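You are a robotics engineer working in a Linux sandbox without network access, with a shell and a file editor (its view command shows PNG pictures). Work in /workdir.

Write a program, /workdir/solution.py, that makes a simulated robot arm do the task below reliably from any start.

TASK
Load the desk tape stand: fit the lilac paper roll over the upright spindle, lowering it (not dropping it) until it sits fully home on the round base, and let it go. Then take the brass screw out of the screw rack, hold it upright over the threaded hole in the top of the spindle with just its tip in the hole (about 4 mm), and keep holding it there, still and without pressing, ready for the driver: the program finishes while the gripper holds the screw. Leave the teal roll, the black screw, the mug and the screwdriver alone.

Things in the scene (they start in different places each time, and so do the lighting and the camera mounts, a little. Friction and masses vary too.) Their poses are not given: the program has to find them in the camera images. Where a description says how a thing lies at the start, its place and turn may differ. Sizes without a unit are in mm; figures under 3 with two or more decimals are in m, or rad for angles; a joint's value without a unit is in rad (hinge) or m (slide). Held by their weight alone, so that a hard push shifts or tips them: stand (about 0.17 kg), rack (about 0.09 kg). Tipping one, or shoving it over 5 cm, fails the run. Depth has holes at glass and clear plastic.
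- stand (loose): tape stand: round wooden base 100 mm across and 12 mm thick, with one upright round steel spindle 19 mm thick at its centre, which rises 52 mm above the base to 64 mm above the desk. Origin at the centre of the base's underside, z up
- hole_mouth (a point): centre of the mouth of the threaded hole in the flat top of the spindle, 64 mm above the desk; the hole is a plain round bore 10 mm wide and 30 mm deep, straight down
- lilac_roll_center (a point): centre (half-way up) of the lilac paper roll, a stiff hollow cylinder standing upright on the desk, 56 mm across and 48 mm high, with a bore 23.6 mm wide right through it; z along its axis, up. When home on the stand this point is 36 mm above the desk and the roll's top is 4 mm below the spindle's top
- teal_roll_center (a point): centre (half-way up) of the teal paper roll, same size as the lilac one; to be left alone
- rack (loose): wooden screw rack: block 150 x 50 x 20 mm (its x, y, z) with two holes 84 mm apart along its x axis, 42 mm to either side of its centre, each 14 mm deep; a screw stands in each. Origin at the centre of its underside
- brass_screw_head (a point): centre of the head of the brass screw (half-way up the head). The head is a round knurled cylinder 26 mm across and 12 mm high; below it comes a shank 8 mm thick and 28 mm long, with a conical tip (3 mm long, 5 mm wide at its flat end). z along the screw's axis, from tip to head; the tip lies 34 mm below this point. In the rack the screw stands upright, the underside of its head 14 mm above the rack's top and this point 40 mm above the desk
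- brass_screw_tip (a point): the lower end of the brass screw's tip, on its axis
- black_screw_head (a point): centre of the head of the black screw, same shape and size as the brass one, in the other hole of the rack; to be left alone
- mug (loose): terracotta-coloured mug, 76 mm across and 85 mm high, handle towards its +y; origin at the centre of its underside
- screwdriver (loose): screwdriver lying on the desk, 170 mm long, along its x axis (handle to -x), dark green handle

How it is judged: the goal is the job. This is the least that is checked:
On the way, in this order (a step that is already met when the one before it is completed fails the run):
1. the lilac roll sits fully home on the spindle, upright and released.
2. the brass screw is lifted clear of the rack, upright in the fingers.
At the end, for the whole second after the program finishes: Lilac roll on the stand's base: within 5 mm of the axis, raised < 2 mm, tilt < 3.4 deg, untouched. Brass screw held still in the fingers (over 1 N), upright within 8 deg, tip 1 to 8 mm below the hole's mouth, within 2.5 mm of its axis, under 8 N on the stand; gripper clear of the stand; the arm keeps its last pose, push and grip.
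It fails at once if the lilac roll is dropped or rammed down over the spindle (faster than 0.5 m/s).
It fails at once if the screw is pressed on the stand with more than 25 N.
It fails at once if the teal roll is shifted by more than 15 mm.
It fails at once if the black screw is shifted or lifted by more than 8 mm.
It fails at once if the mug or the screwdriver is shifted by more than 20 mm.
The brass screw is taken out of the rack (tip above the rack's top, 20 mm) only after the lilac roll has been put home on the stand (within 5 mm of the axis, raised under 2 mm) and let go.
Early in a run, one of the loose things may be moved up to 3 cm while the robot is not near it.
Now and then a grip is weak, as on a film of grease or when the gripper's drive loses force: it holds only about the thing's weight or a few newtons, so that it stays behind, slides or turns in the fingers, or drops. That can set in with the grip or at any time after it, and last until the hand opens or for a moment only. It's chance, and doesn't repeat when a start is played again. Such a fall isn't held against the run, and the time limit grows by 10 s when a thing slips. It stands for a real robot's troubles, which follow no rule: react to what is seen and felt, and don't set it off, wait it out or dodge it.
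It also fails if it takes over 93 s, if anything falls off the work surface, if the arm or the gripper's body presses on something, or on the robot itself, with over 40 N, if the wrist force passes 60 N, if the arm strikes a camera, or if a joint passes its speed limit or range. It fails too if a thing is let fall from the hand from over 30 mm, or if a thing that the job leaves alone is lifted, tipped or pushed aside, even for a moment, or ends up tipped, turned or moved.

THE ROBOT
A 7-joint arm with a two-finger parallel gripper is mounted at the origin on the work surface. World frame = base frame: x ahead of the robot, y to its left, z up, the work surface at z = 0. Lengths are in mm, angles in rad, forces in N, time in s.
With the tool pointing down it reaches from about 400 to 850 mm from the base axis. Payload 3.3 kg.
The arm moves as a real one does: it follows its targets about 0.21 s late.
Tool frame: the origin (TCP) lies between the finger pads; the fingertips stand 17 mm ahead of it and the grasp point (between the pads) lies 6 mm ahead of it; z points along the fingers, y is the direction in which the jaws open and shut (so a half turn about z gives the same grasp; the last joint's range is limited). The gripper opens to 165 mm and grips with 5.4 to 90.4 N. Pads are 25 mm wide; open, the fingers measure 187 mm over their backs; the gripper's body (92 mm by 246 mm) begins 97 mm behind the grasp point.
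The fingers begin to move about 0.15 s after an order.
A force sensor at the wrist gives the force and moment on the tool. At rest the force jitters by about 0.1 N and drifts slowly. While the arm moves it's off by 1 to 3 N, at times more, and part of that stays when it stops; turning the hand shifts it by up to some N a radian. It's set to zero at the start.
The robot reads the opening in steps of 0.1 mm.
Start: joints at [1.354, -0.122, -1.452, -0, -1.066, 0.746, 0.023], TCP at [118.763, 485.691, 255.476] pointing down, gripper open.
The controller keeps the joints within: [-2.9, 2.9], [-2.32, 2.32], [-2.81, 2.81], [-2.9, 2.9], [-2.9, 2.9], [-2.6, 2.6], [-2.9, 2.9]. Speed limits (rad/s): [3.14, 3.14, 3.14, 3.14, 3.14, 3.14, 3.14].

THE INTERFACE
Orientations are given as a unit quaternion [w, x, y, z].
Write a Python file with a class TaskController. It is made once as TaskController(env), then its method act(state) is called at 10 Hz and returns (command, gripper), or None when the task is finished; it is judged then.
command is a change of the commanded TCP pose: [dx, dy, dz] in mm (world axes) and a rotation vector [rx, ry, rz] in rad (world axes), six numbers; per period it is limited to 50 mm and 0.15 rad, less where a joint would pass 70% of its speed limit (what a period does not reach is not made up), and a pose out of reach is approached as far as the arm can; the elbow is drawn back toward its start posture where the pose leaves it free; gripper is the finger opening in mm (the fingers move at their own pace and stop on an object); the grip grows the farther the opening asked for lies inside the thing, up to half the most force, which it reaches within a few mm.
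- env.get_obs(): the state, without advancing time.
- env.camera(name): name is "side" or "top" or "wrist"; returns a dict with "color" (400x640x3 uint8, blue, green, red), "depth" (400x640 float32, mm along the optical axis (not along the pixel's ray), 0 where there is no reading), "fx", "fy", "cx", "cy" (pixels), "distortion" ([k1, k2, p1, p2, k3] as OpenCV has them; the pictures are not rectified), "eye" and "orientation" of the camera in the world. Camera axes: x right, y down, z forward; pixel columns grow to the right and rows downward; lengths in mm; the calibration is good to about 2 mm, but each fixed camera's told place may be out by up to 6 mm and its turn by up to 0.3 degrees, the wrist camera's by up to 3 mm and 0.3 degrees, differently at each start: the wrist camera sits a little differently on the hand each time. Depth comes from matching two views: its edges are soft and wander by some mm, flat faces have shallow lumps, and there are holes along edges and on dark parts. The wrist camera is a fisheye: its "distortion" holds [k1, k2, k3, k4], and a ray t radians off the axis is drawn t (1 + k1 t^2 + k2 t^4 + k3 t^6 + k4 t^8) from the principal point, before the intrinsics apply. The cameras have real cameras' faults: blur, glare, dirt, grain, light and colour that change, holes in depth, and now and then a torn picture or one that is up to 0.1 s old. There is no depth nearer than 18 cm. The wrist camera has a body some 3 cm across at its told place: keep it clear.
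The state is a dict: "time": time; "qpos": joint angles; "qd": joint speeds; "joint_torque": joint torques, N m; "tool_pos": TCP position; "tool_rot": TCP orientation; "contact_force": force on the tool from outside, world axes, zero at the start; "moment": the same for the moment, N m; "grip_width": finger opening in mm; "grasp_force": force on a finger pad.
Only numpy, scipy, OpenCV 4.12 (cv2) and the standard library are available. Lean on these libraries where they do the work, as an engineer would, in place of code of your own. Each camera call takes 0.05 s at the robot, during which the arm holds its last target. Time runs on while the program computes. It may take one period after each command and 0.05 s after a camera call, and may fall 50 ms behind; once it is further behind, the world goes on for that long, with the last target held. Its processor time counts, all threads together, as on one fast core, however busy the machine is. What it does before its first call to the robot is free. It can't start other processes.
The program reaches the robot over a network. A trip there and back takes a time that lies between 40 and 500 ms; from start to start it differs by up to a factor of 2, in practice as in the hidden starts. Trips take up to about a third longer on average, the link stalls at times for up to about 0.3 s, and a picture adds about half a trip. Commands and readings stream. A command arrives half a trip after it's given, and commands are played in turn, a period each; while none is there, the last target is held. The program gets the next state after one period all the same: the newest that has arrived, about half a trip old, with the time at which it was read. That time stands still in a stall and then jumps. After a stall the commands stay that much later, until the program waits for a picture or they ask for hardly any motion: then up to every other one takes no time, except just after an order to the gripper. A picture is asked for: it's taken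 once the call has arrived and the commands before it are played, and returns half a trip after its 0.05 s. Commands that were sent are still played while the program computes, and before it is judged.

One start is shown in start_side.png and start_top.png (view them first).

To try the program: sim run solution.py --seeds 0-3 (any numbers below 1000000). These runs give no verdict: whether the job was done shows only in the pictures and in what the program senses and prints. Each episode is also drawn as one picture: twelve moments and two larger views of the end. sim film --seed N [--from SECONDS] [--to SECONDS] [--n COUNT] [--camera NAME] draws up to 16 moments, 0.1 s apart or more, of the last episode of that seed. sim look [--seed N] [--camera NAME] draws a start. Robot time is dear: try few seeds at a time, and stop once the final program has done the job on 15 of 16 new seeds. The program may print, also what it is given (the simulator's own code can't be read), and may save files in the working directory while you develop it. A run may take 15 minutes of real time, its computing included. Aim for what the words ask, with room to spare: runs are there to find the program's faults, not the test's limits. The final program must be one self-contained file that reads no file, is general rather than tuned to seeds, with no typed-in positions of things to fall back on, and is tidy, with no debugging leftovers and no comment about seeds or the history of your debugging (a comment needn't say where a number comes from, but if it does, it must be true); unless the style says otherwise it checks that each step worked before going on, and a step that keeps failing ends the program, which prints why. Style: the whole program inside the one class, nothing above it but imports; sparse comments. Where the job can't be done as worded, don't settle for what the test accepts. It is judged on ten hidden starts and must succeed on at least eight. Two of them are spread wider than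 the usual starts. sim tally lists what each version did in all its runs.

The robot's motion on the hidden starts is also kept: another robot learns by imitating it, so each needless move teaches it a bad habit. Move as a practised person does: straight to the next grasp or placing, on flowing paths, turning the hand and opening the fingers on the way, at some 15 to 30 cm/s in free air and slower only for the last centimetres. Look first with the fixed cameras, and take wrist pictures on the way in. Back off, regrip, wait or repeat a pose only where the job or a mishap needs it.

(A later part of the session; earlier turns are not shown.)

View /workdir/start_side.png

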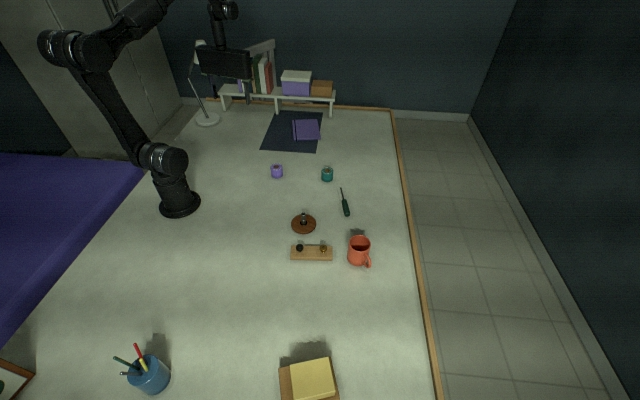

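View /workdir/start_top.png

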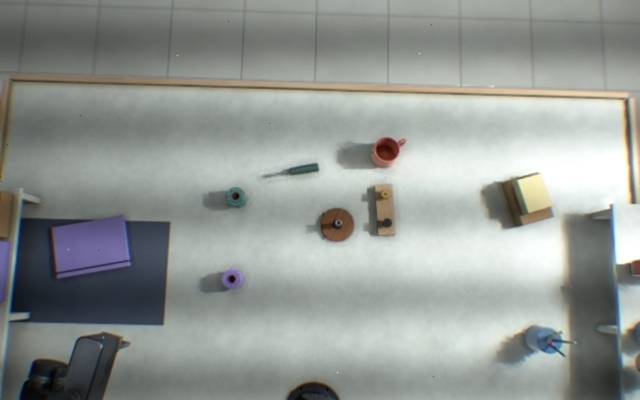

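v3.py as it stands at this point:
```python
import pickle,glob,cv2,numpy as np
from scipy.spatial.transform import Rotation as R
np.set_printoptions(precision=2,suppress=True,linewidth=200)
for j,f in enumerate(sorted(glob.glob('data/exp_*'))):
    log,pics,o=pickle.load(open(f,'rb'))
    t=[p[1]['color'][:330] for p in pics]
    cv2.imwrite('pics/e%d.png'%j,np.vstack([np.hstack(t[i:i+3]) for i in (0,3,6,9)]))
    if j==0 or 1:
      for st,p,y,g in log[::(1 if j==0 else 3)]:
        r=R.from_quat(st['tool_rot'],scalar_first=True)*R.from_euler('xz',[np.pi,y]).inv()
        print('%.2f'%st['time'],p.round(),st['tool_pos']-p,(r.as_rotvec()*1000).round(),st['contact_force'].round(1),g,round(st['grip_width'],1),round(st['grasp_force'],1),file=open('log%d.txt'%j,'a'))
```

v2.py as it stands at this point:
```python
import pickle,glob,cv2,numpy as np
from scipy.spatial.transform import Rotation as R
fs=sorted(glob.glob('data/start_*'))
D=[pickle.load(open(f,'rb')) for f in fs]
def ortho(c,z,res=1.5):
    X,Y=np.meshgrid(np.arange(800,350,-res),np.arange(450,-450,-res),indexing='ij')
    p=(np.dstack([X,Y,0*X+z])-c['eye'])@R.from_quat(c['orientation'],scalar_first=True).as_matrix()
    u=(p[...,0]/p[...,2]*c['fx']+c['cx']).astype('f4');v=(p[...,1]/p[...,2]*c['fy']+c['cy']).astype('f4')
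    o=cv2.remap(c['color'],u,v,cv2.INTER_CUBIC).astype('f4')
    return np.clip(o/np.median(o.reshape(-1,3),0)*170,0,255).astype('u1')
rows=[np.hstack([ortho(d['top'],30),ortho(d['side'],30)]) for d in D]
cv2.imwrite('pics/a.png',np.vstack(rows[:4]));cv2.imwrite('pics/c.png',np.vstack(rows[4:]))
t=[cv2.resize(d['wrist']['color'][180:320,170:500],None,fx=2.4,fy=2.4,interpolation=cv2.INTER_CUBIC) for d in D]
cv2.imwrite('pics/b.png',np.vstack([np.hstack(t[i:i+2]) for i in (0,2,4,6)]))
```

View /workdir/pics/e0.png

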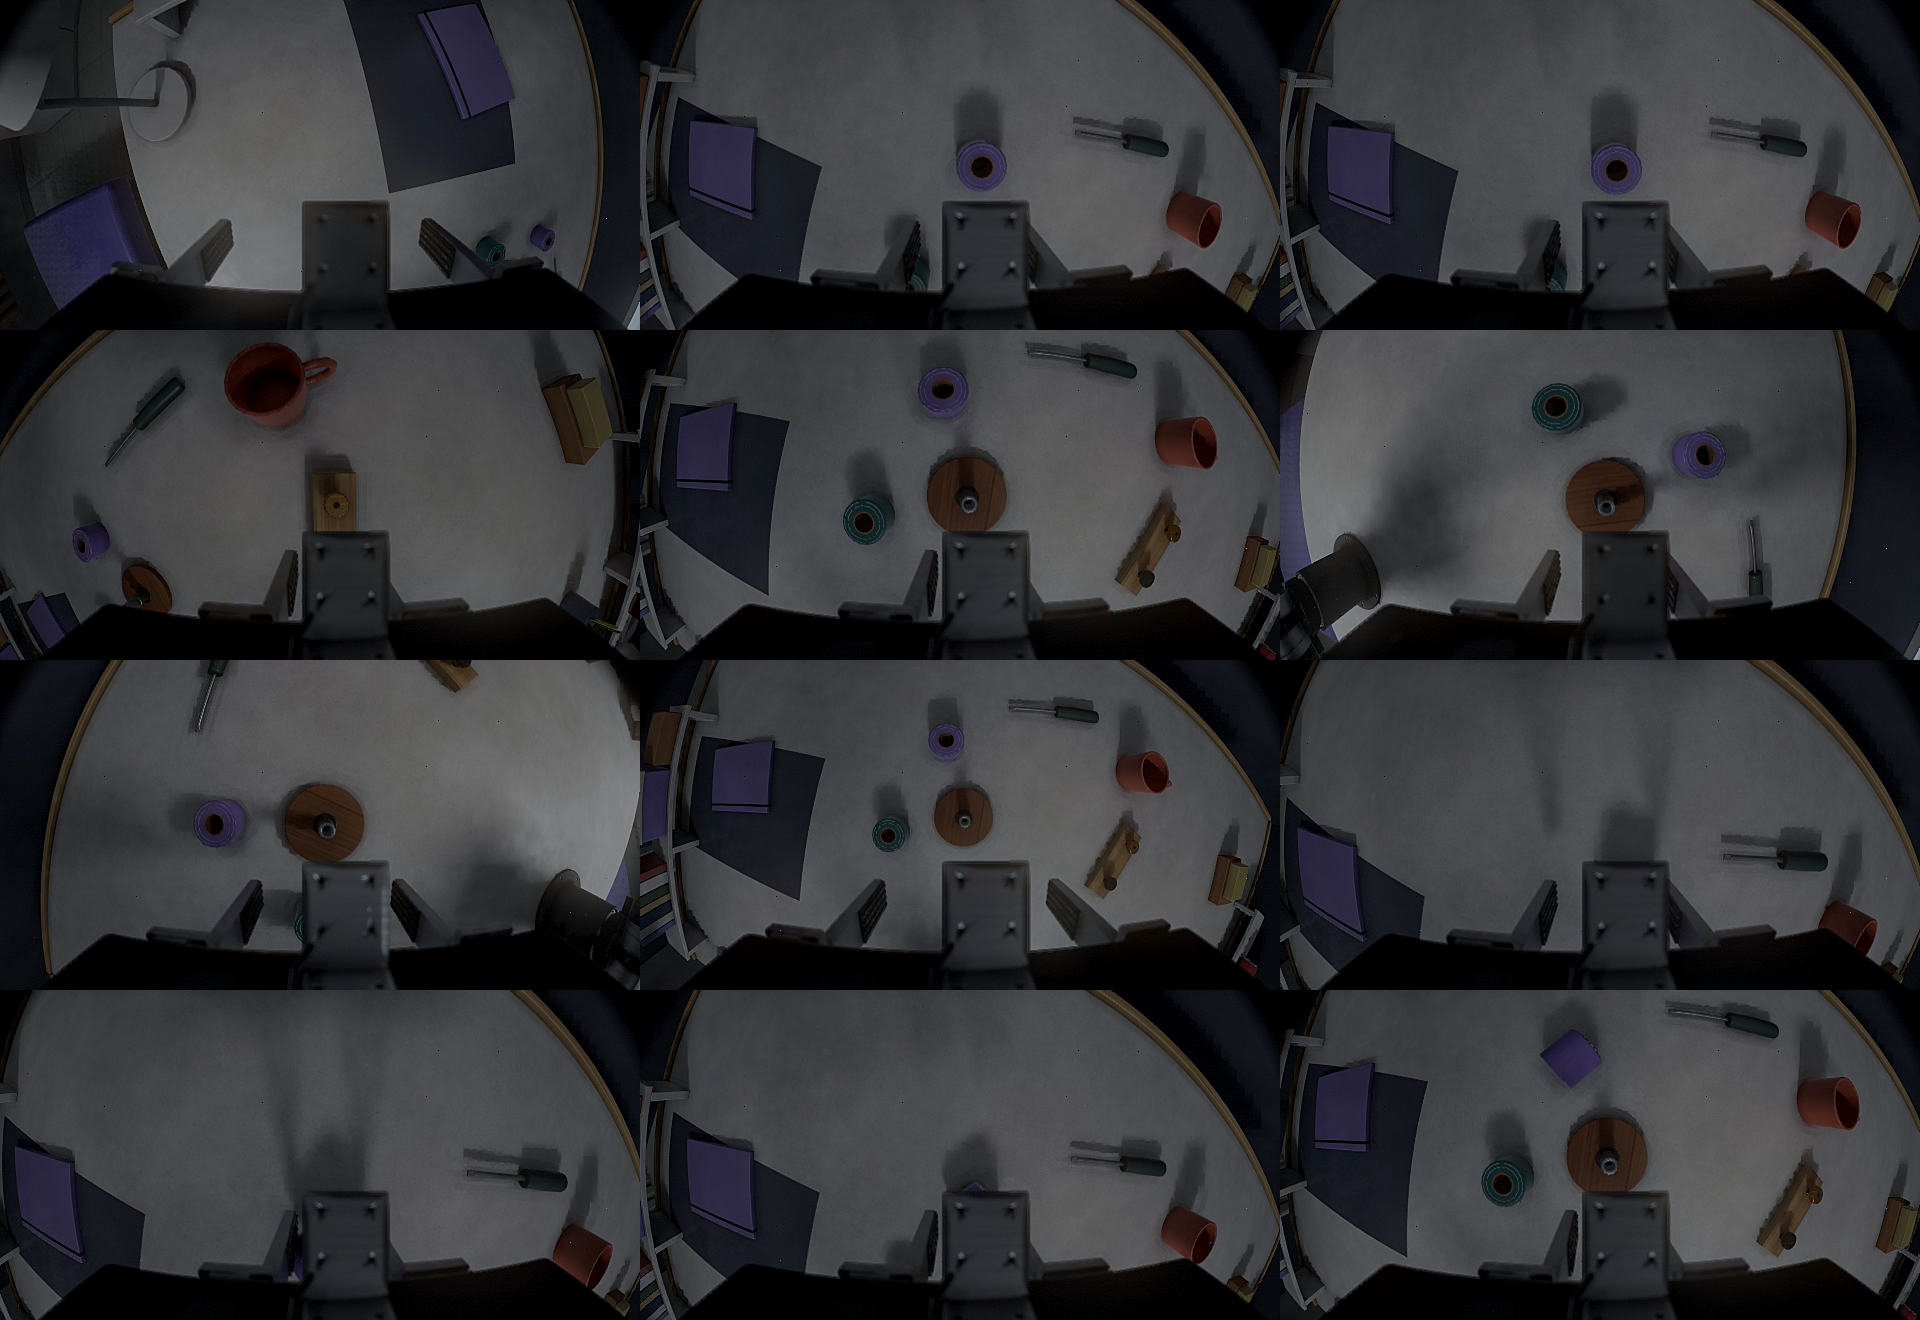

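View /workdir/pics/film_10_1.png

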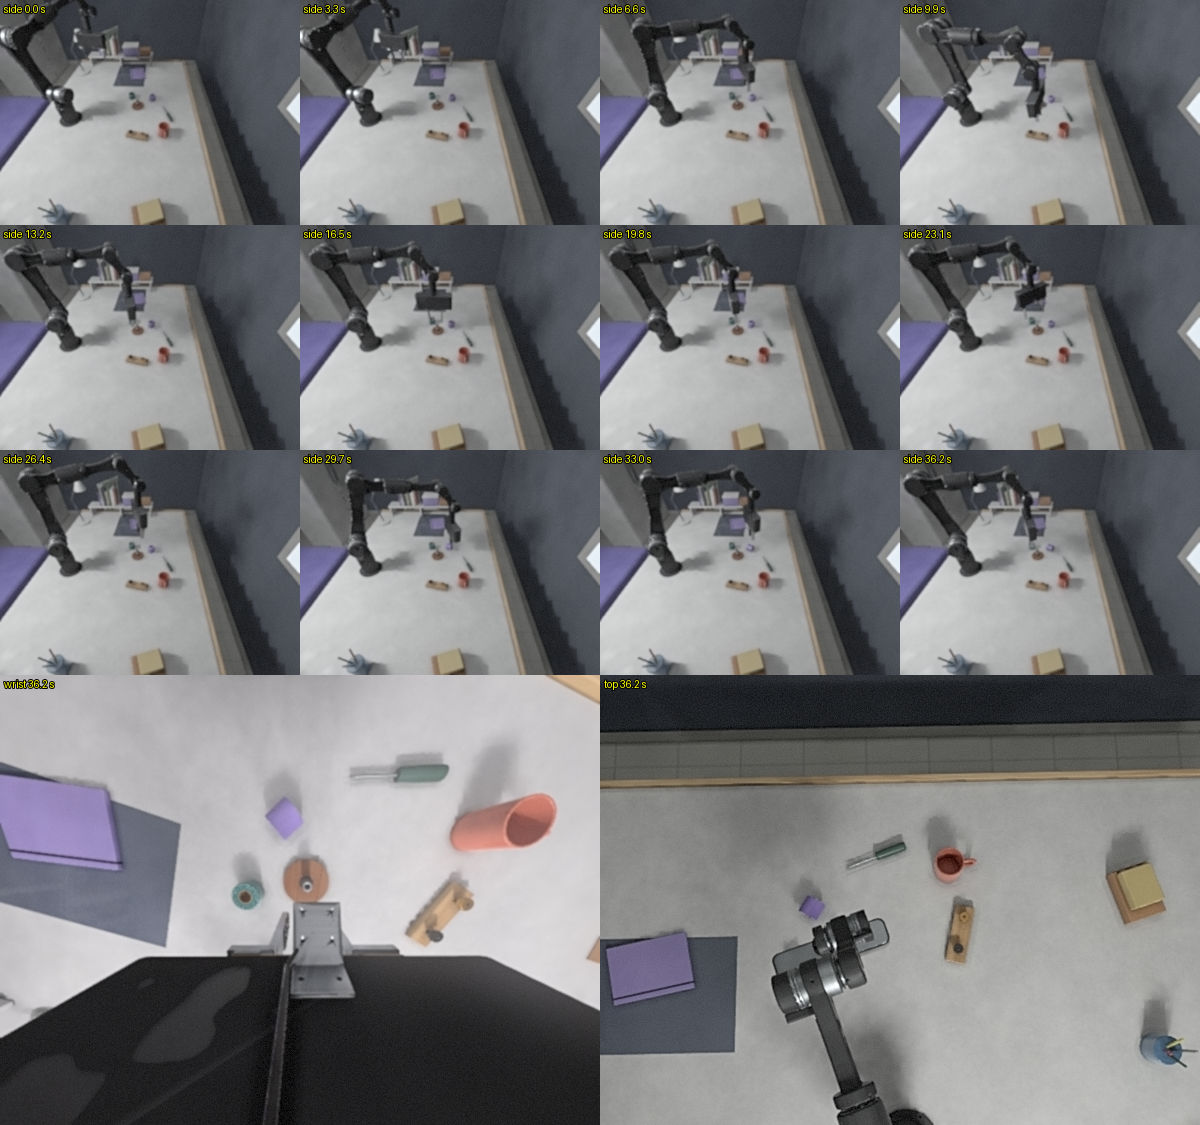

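```bash
cd /workdir; tail -45 log1.txt | sed 's/  */ /g'; cat > v4.py <<'E'
import pickle,glob,cv2,numpy as np
T=[]
for j,f in enumerate(sorted(glob.glob('data/exp_*'))):
    log,pics,o=pickle.load(open(f,'rb'))
    for i in (2,3,4,6,11):
        c=pics[i][1]['color'].astype('f4'); c=np.clip(c*170/np.median(c[50:200,200:440]),0,255).astype('u1')
        T.append(cv2.resize(c[115:225,275:385],None,fx=3.5,fy=3.5,interpolation=cv2.INTER_CUBIC))
        d=pics[i][1]['depth'][115:225,275:385]; m=np.median(d[d>0])
        T.append(cv2.resize(cv2.applyColorMap(np.clip((d-m+80)*2.3,0,255).astype('u1'),cv2.COLORMAP_TURBO),None,fx=3.5,fy=3.5,interpolation=0))
cv2.imwrite('pics/a.png',np.vstack([np.hstack(T[0:10:2]),np.hstack(T[1:10:2]),np.hstack(T[10::2]),np.hstack(T[11::2])]))
E
python3 v4.py
```

View /workdir/pics/a.png

View /workdir/pics/e1.png

```text
20.84 [525. 48. 140.] [ 1.85 -15.29 3.28] [ 0. -3. 572.] [ 1.9 -3.3 0.1] 110 110.0 0.0
21.13 [525. 54. 140.] [ 1.5 -12.88 3.3 ] [ -1. -3. 492.] [ 2. -3.3 0.2] 110 110.0 0.0
21.42 [525. 59. 140.] [ 1.03 -9.56 3.32] [ -1. -3. 379.] [ 1.5 -3.8 0.5] 110 110.0 0.0
21.71 [525. 60. 140.] [ 0.24 -4.84 2.87] [ -1. -2. 218.] [ 0.6 -5.2 -0.3] 110 110.0 0.0
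22.04 [525. 60. 140.] [-0.25 0.01 2.56] [-1. -1. 57.] [ 0.4 -5.1 0.3] 110 110.0 0.0
22.32 [525. 60. 140.] [-0.22 1.73 2.58] [-3. -1. 8.] [ 0.5 -5. -0.1] 110 110.0 0.0
23.10 [523. 57. 149.] [ 2.01 3.64 -6.32] [ -3. -1. -96.] [ 0.4 -5.1 0.1] 140 110.0 0.0
23.43 [518. 50. 171.] [ 7.32 10.66 -28.06] [ -3. -2. -326.] [ 0.3 -5. 0.2] 140 122.6 0.0
23.73 [511. 40. 200.] [ 12.08 17.39 -48.73] [ -3. -2. -540.] [ 0.5 -4.8 0.1] 140 140.0 0.0
24.00 [504. 31. 229.] [ 14.57 20.56 -58.69] [ -3. -2. -649.] [ 0.7 -4.9 -0.1] 140 140.0 0.0
24.32 [499. 23. 251.] [ 12.99 17.55 -50.65] [ -3. -3. -564.] [ 1.7 -4.3 2.1] 140 140.0 0.0
24.62 [497. 20. 260.] [ 11.05 14.45 -45.63] [ -3. -2. -509.] [ 2.2 -3.4 -0.2] 140 140.0 0.0
24.93 [497. 20. 260.] [ 6.31 7.58 -21.54] [ -2. -3. -249.] [ 2. -2.4 -0.4] 140 140.0 0.0
25.23 [497. 20. 260.] [ 0.86 1.32 -3.95] [ -2. 0. -61.] [ 2.5 -3.5 0.3] 140 140.0 0.0
26.04 [502. 33. 254.] [ -5.49 -12.41 8.11] [ 0. -3. -18.] [ 2.1 -2.5 0.3] 85 140.0 0.0
26.34 [516. 67. 240.] [-18.79 -45.24 22.92] [ 0. -4. -65.] [ 2.1 -2.9 -0.2] 85 127.5 0.0
26.62 [535. 116. 219.] [-32.85 -80.13 38.33] [ 1. -4. -117.] [ 1. -2.3 0.4] 85 85.4 0.0
26.92 [558. 172. 194.] [ -42.34 -105.04 48.5 ] [ 1. -4. -151.] [ 1.8 -1.9 -0.4] 85 85.0 0.0
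27.24 [581. 229. 169.] [ -44.26 -111.28 51.24] [ 2. -6. -159.] [ 2.2 -1.9 -1. ] 85 85.0 0.0
27.53 [602. 281. 147.] [ -52.74 -132.16 60.07] [ 0. -2. -189.] [ 2.4 -1.9 0.7] 85 85.0 0.0
27.84 [618. 321. 130.] [ -45.2 -115.4 52.78] [ 2. -4. -166.] [ 1.2 -1.7 0.9] 85 85.0 0.0
28.14 [626. 341. 121.] [-31.87 -81.01 38.01] [ 2. -5. -116.] [ 3.1 -0.6 -1.3] 85 85.0 0.0
28.42 [627. 343. 110.] [-15.51 -38.21 30.17] [ 4. -8. -54.] [ 0.9 -1.2 0.8] 85 85.0 0.0
28.73 [627. 343. 75.] [-3.94 -9.25 52.48] [ 2. -4. -13.] [ 1.5 -0.7 0.1] 85 85.0 0.0
29.04 [627. 343. 45.] [-0.3 -0.41 76.8 ] [ 1. -3. -1.] [ 1.7 -1.1 -0.1] 85 85.0 0.0
29.33 [627. 343. 42.] [ 1.28 1.07 58.09] [ 3. -6. 0.] [ 2.3 -0.8 1.4] 85 85.0 0.0
29.64 [627. 343. 42.] [-0.65 0.25 20.88] [ 1. -1. 0.] [ 1.6 -0.8 -1.4] 85 85.0 0.0
30.56 [627. 343. 42.] [0.22 0.8 2.69] [ 2. -4. 0.] [ 1.8 -1.3 0.2] 50 85.0 0.0
30.87 [627. 343. 42.] [0.21 0.8 2.62] [ 2. -4. 0.] [ 1.9 -1.2 0.4] 50 85.0 0.0
31.17 [627. 343. 42.] [0.22 0.9 2.59] [ 2. -4. -0.] [ 1.9 -1.2 1. ] 50 54.3 44.8
31.46 [627. 343. 42.] [0.22 0.89 2.57] [ 3. -4. -0.] [ 1.8 -1.1 2.5] 50 54.3 44.8
32.26 [627. 343. 65.] [ 0.2 0.89 -20.3 ] [ 3. -4. -0.] [ 1.8 -1.2 5.8] 50 54.3 44.8
32.54 [627. 343. 123.] [ 0.21 0.89 -78.94] [ 3. -4. -0.] [ 1.9 -1.2 3.6] 50 54.3 44.8
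32.84 [627. 343. 130.] [ -2.38 -0.6 -64.2 ] [-3. 5. 0.] [ 1.9 -2. -2.4] 50 54.3 44.8
33.16 [627. 343. 130.] [ 1.46 1.56 -7.5 ] [ 4. -7. 0.] [ 2.9 -0.6 0. ] 50 54.3 44.8
33.97 [624. 336. 130.] [2.48 7.35 2.31] [ 1. -3. 10.] [ 1.5 -1.2 -1.4] 50 54.3 44.8
34.27 [611. 304. 131.] [15.5 39.59 2.18] [ 2. -3. 56.] [ 1.8 -1.3 -1.7] 50 54.3 44.8
34.57 [591. 253. 131.] [33.22 82.1 2.72] [ 4. -8. 118.] [ 0.8 -0.3 -1.1] 50 54.3 44.8
34.87 [566. 192. 132.] [ 44.15 109.22 1.35] [ 2. -4. 156.] [ 1.7 1. -1.1] 50 54.3 44.8
35.14 [541. 130. 133.] [ 51.25 125.79 1.42] [ 2. -5. 180.] [ 3.4 -3.3 -0.9] 50 54.3 44.8
35.46 [519. 75. 134.] [ 47.91 117.34 1.84] [ 1. -4. 168.] [ 1.1 -3.1 -0.7] 50 54.3 44.8
35.76 [503. 35. 135.] [37.89 94.37 2.25] [ -0. -1. 135.] [ 3.5 -1.2 -2.1] 50 54.3 44.8
36.07 [497. 20. 135.] [21.94 52.78 2.62] [-0. -3. 73.] [ 2.5 -1.3 -0.4] 50 54.3 44.8
36.36 [497. 20. 135.] [ 6.96 16.99 2.54] [-1. -3. 24.] [ 0.7 -3.8 -1.7] 50 54.3 44.8
36.67 [497. 20. 135.] [0.73 2.25 2.57] [-0. -4. 3.] [ 1.9 -2.4 -1.5] 50 54.3 44.8
```

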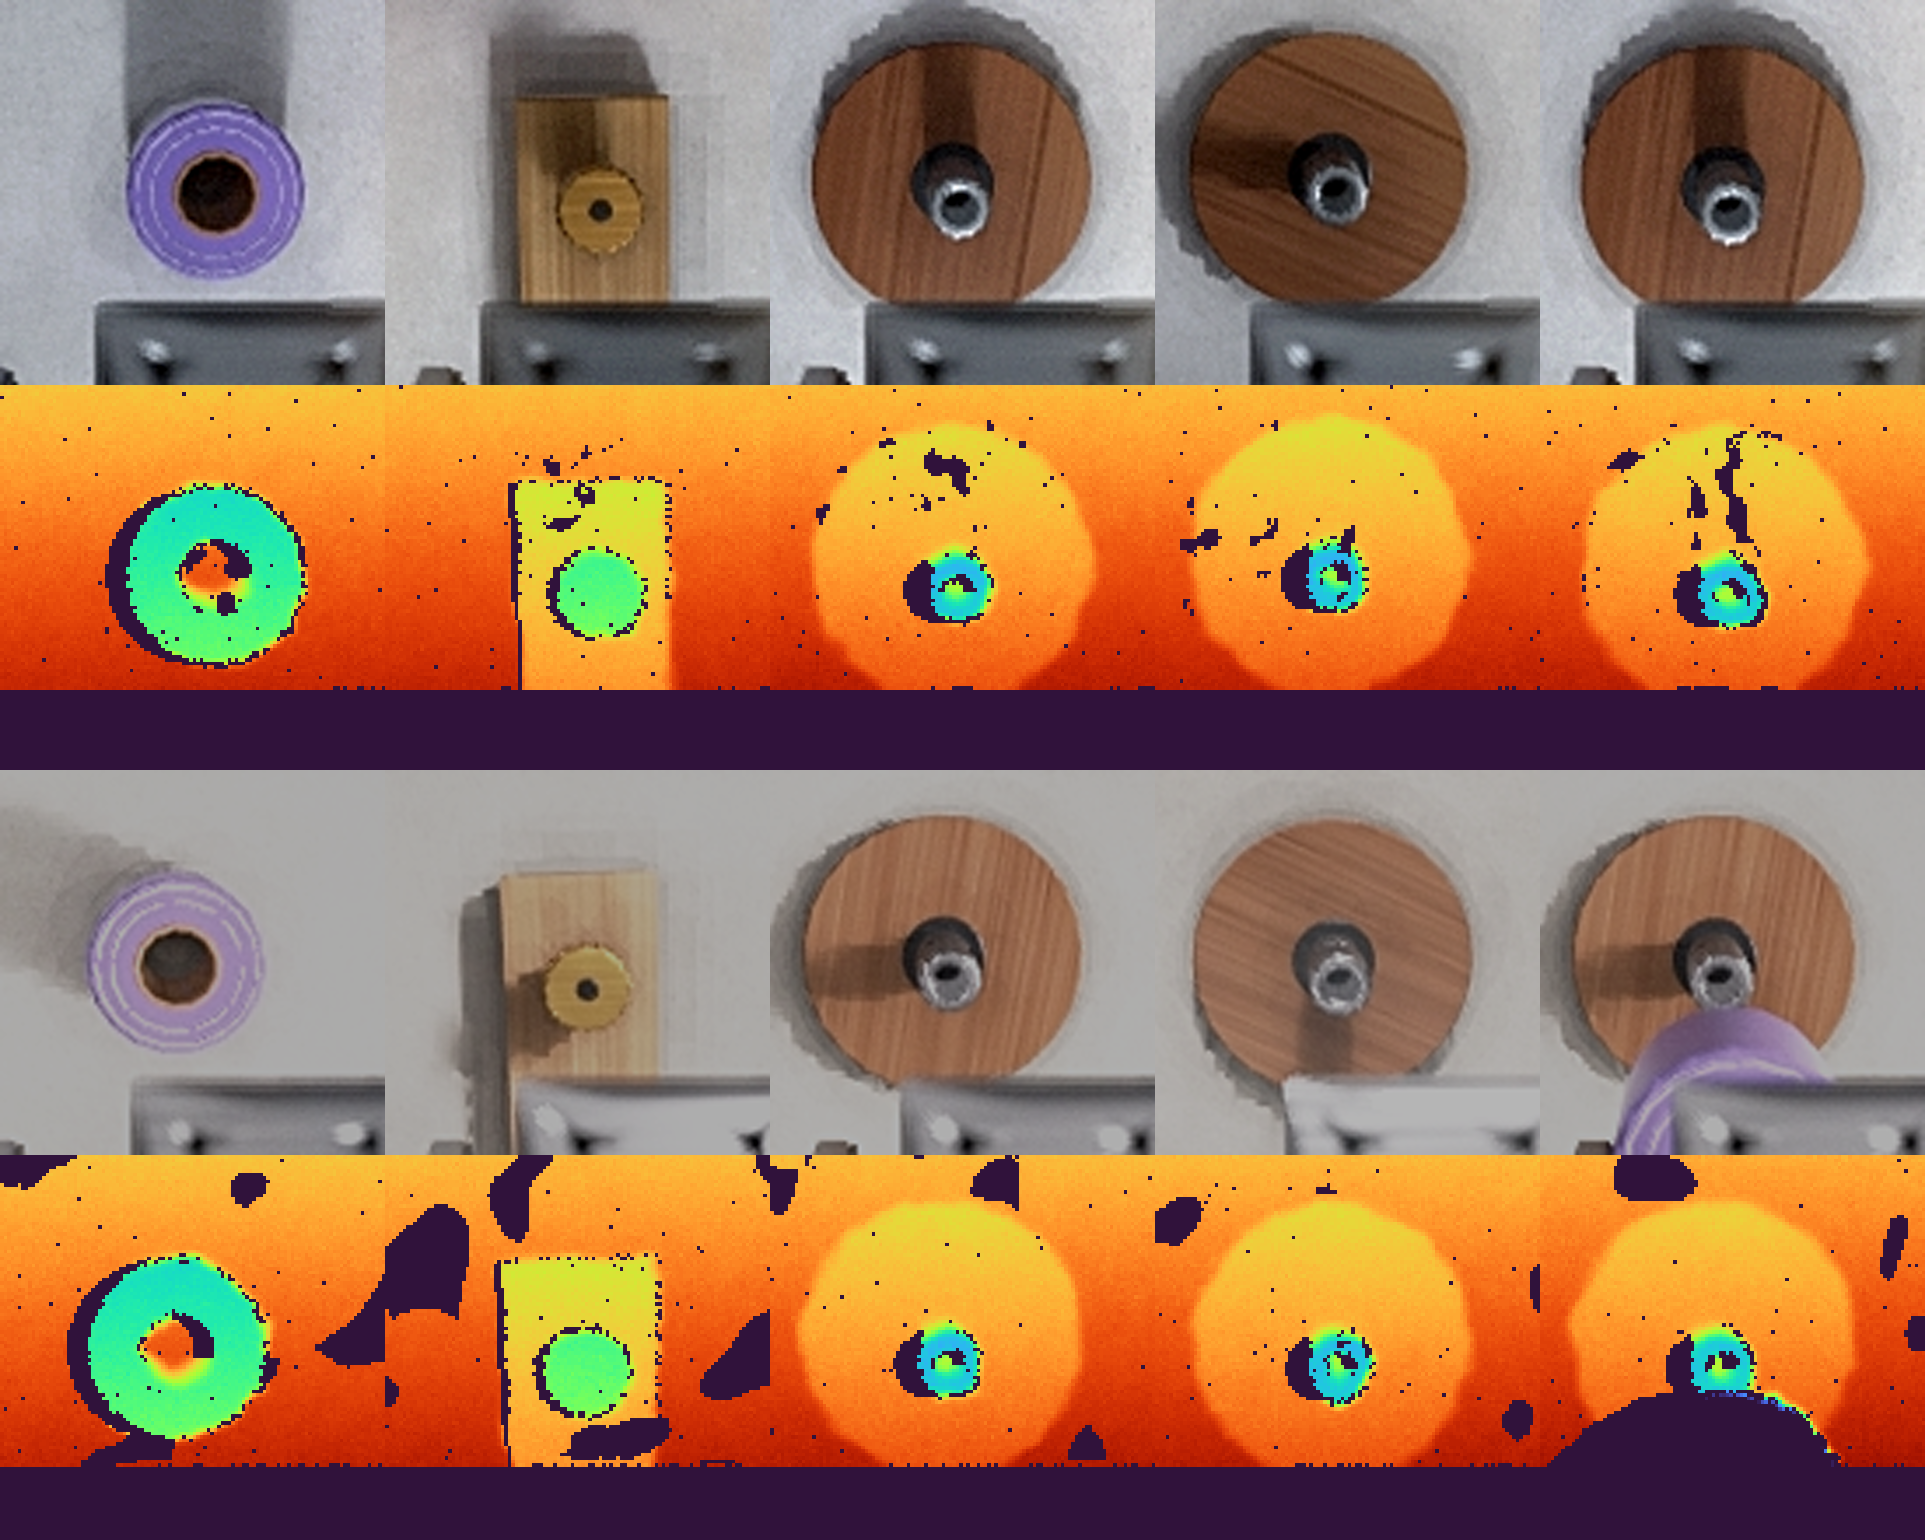

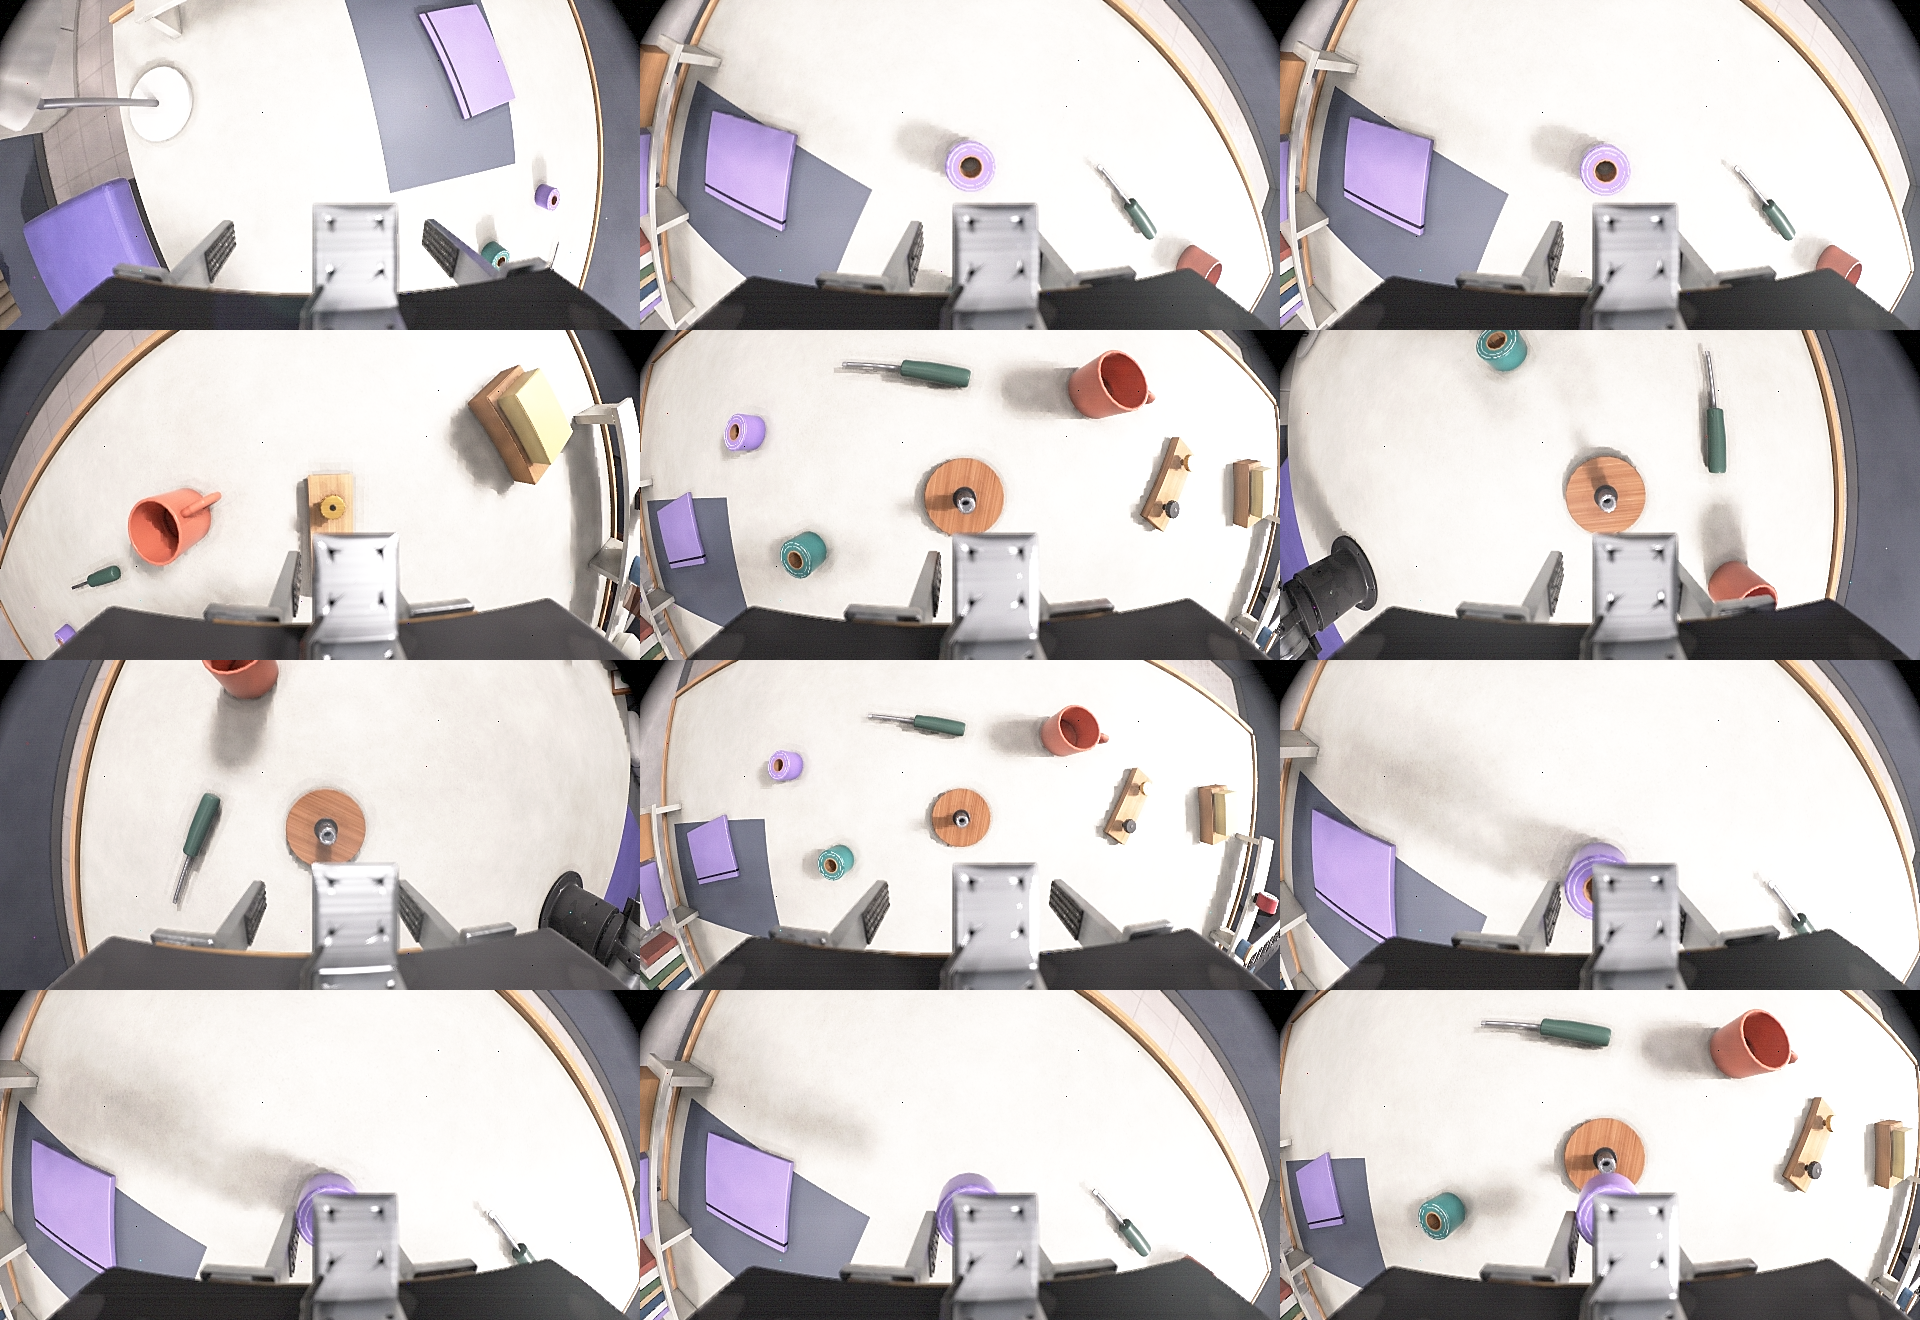

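```bash
cd /workdir; cat > v5.py <<'E'
import pickle,glob,cv2,numpy as np
fs=sorted(glob.glob('data/start_*'))
d=pickle.load(open(fs[7],'rb'))
c=d['wrist']['color']; T=[]
for x0 in (160,405):
    t=cv2.resize(c[210:300,x0:x0+95],None,fx=10,fy=10,interpolation=cv2.INTER_CUBIC); t=(255*(t/200.).clip(0,1)**.7).astype('u1')
    for x in range(0,95,10): cv2.putText(t,str(x0+x),(x*10+5,12),0,.4,(0,0,255)); 
    for y in range(0,90,10): cv2.putText(t,str(210+y),(0,y*10+25),0,.4,(255,0,0))
    for x in range(0,95,10):
        for y in range(0,90,10): cv2.circle(t,(x*10+5,y*10+5),1,(0,0,255),-1)
    T.append(t)
cv2.imwrite('pics/a.png',np.hstack(T))
E
python3 v5.py
```

View /workdir/pics/a.png

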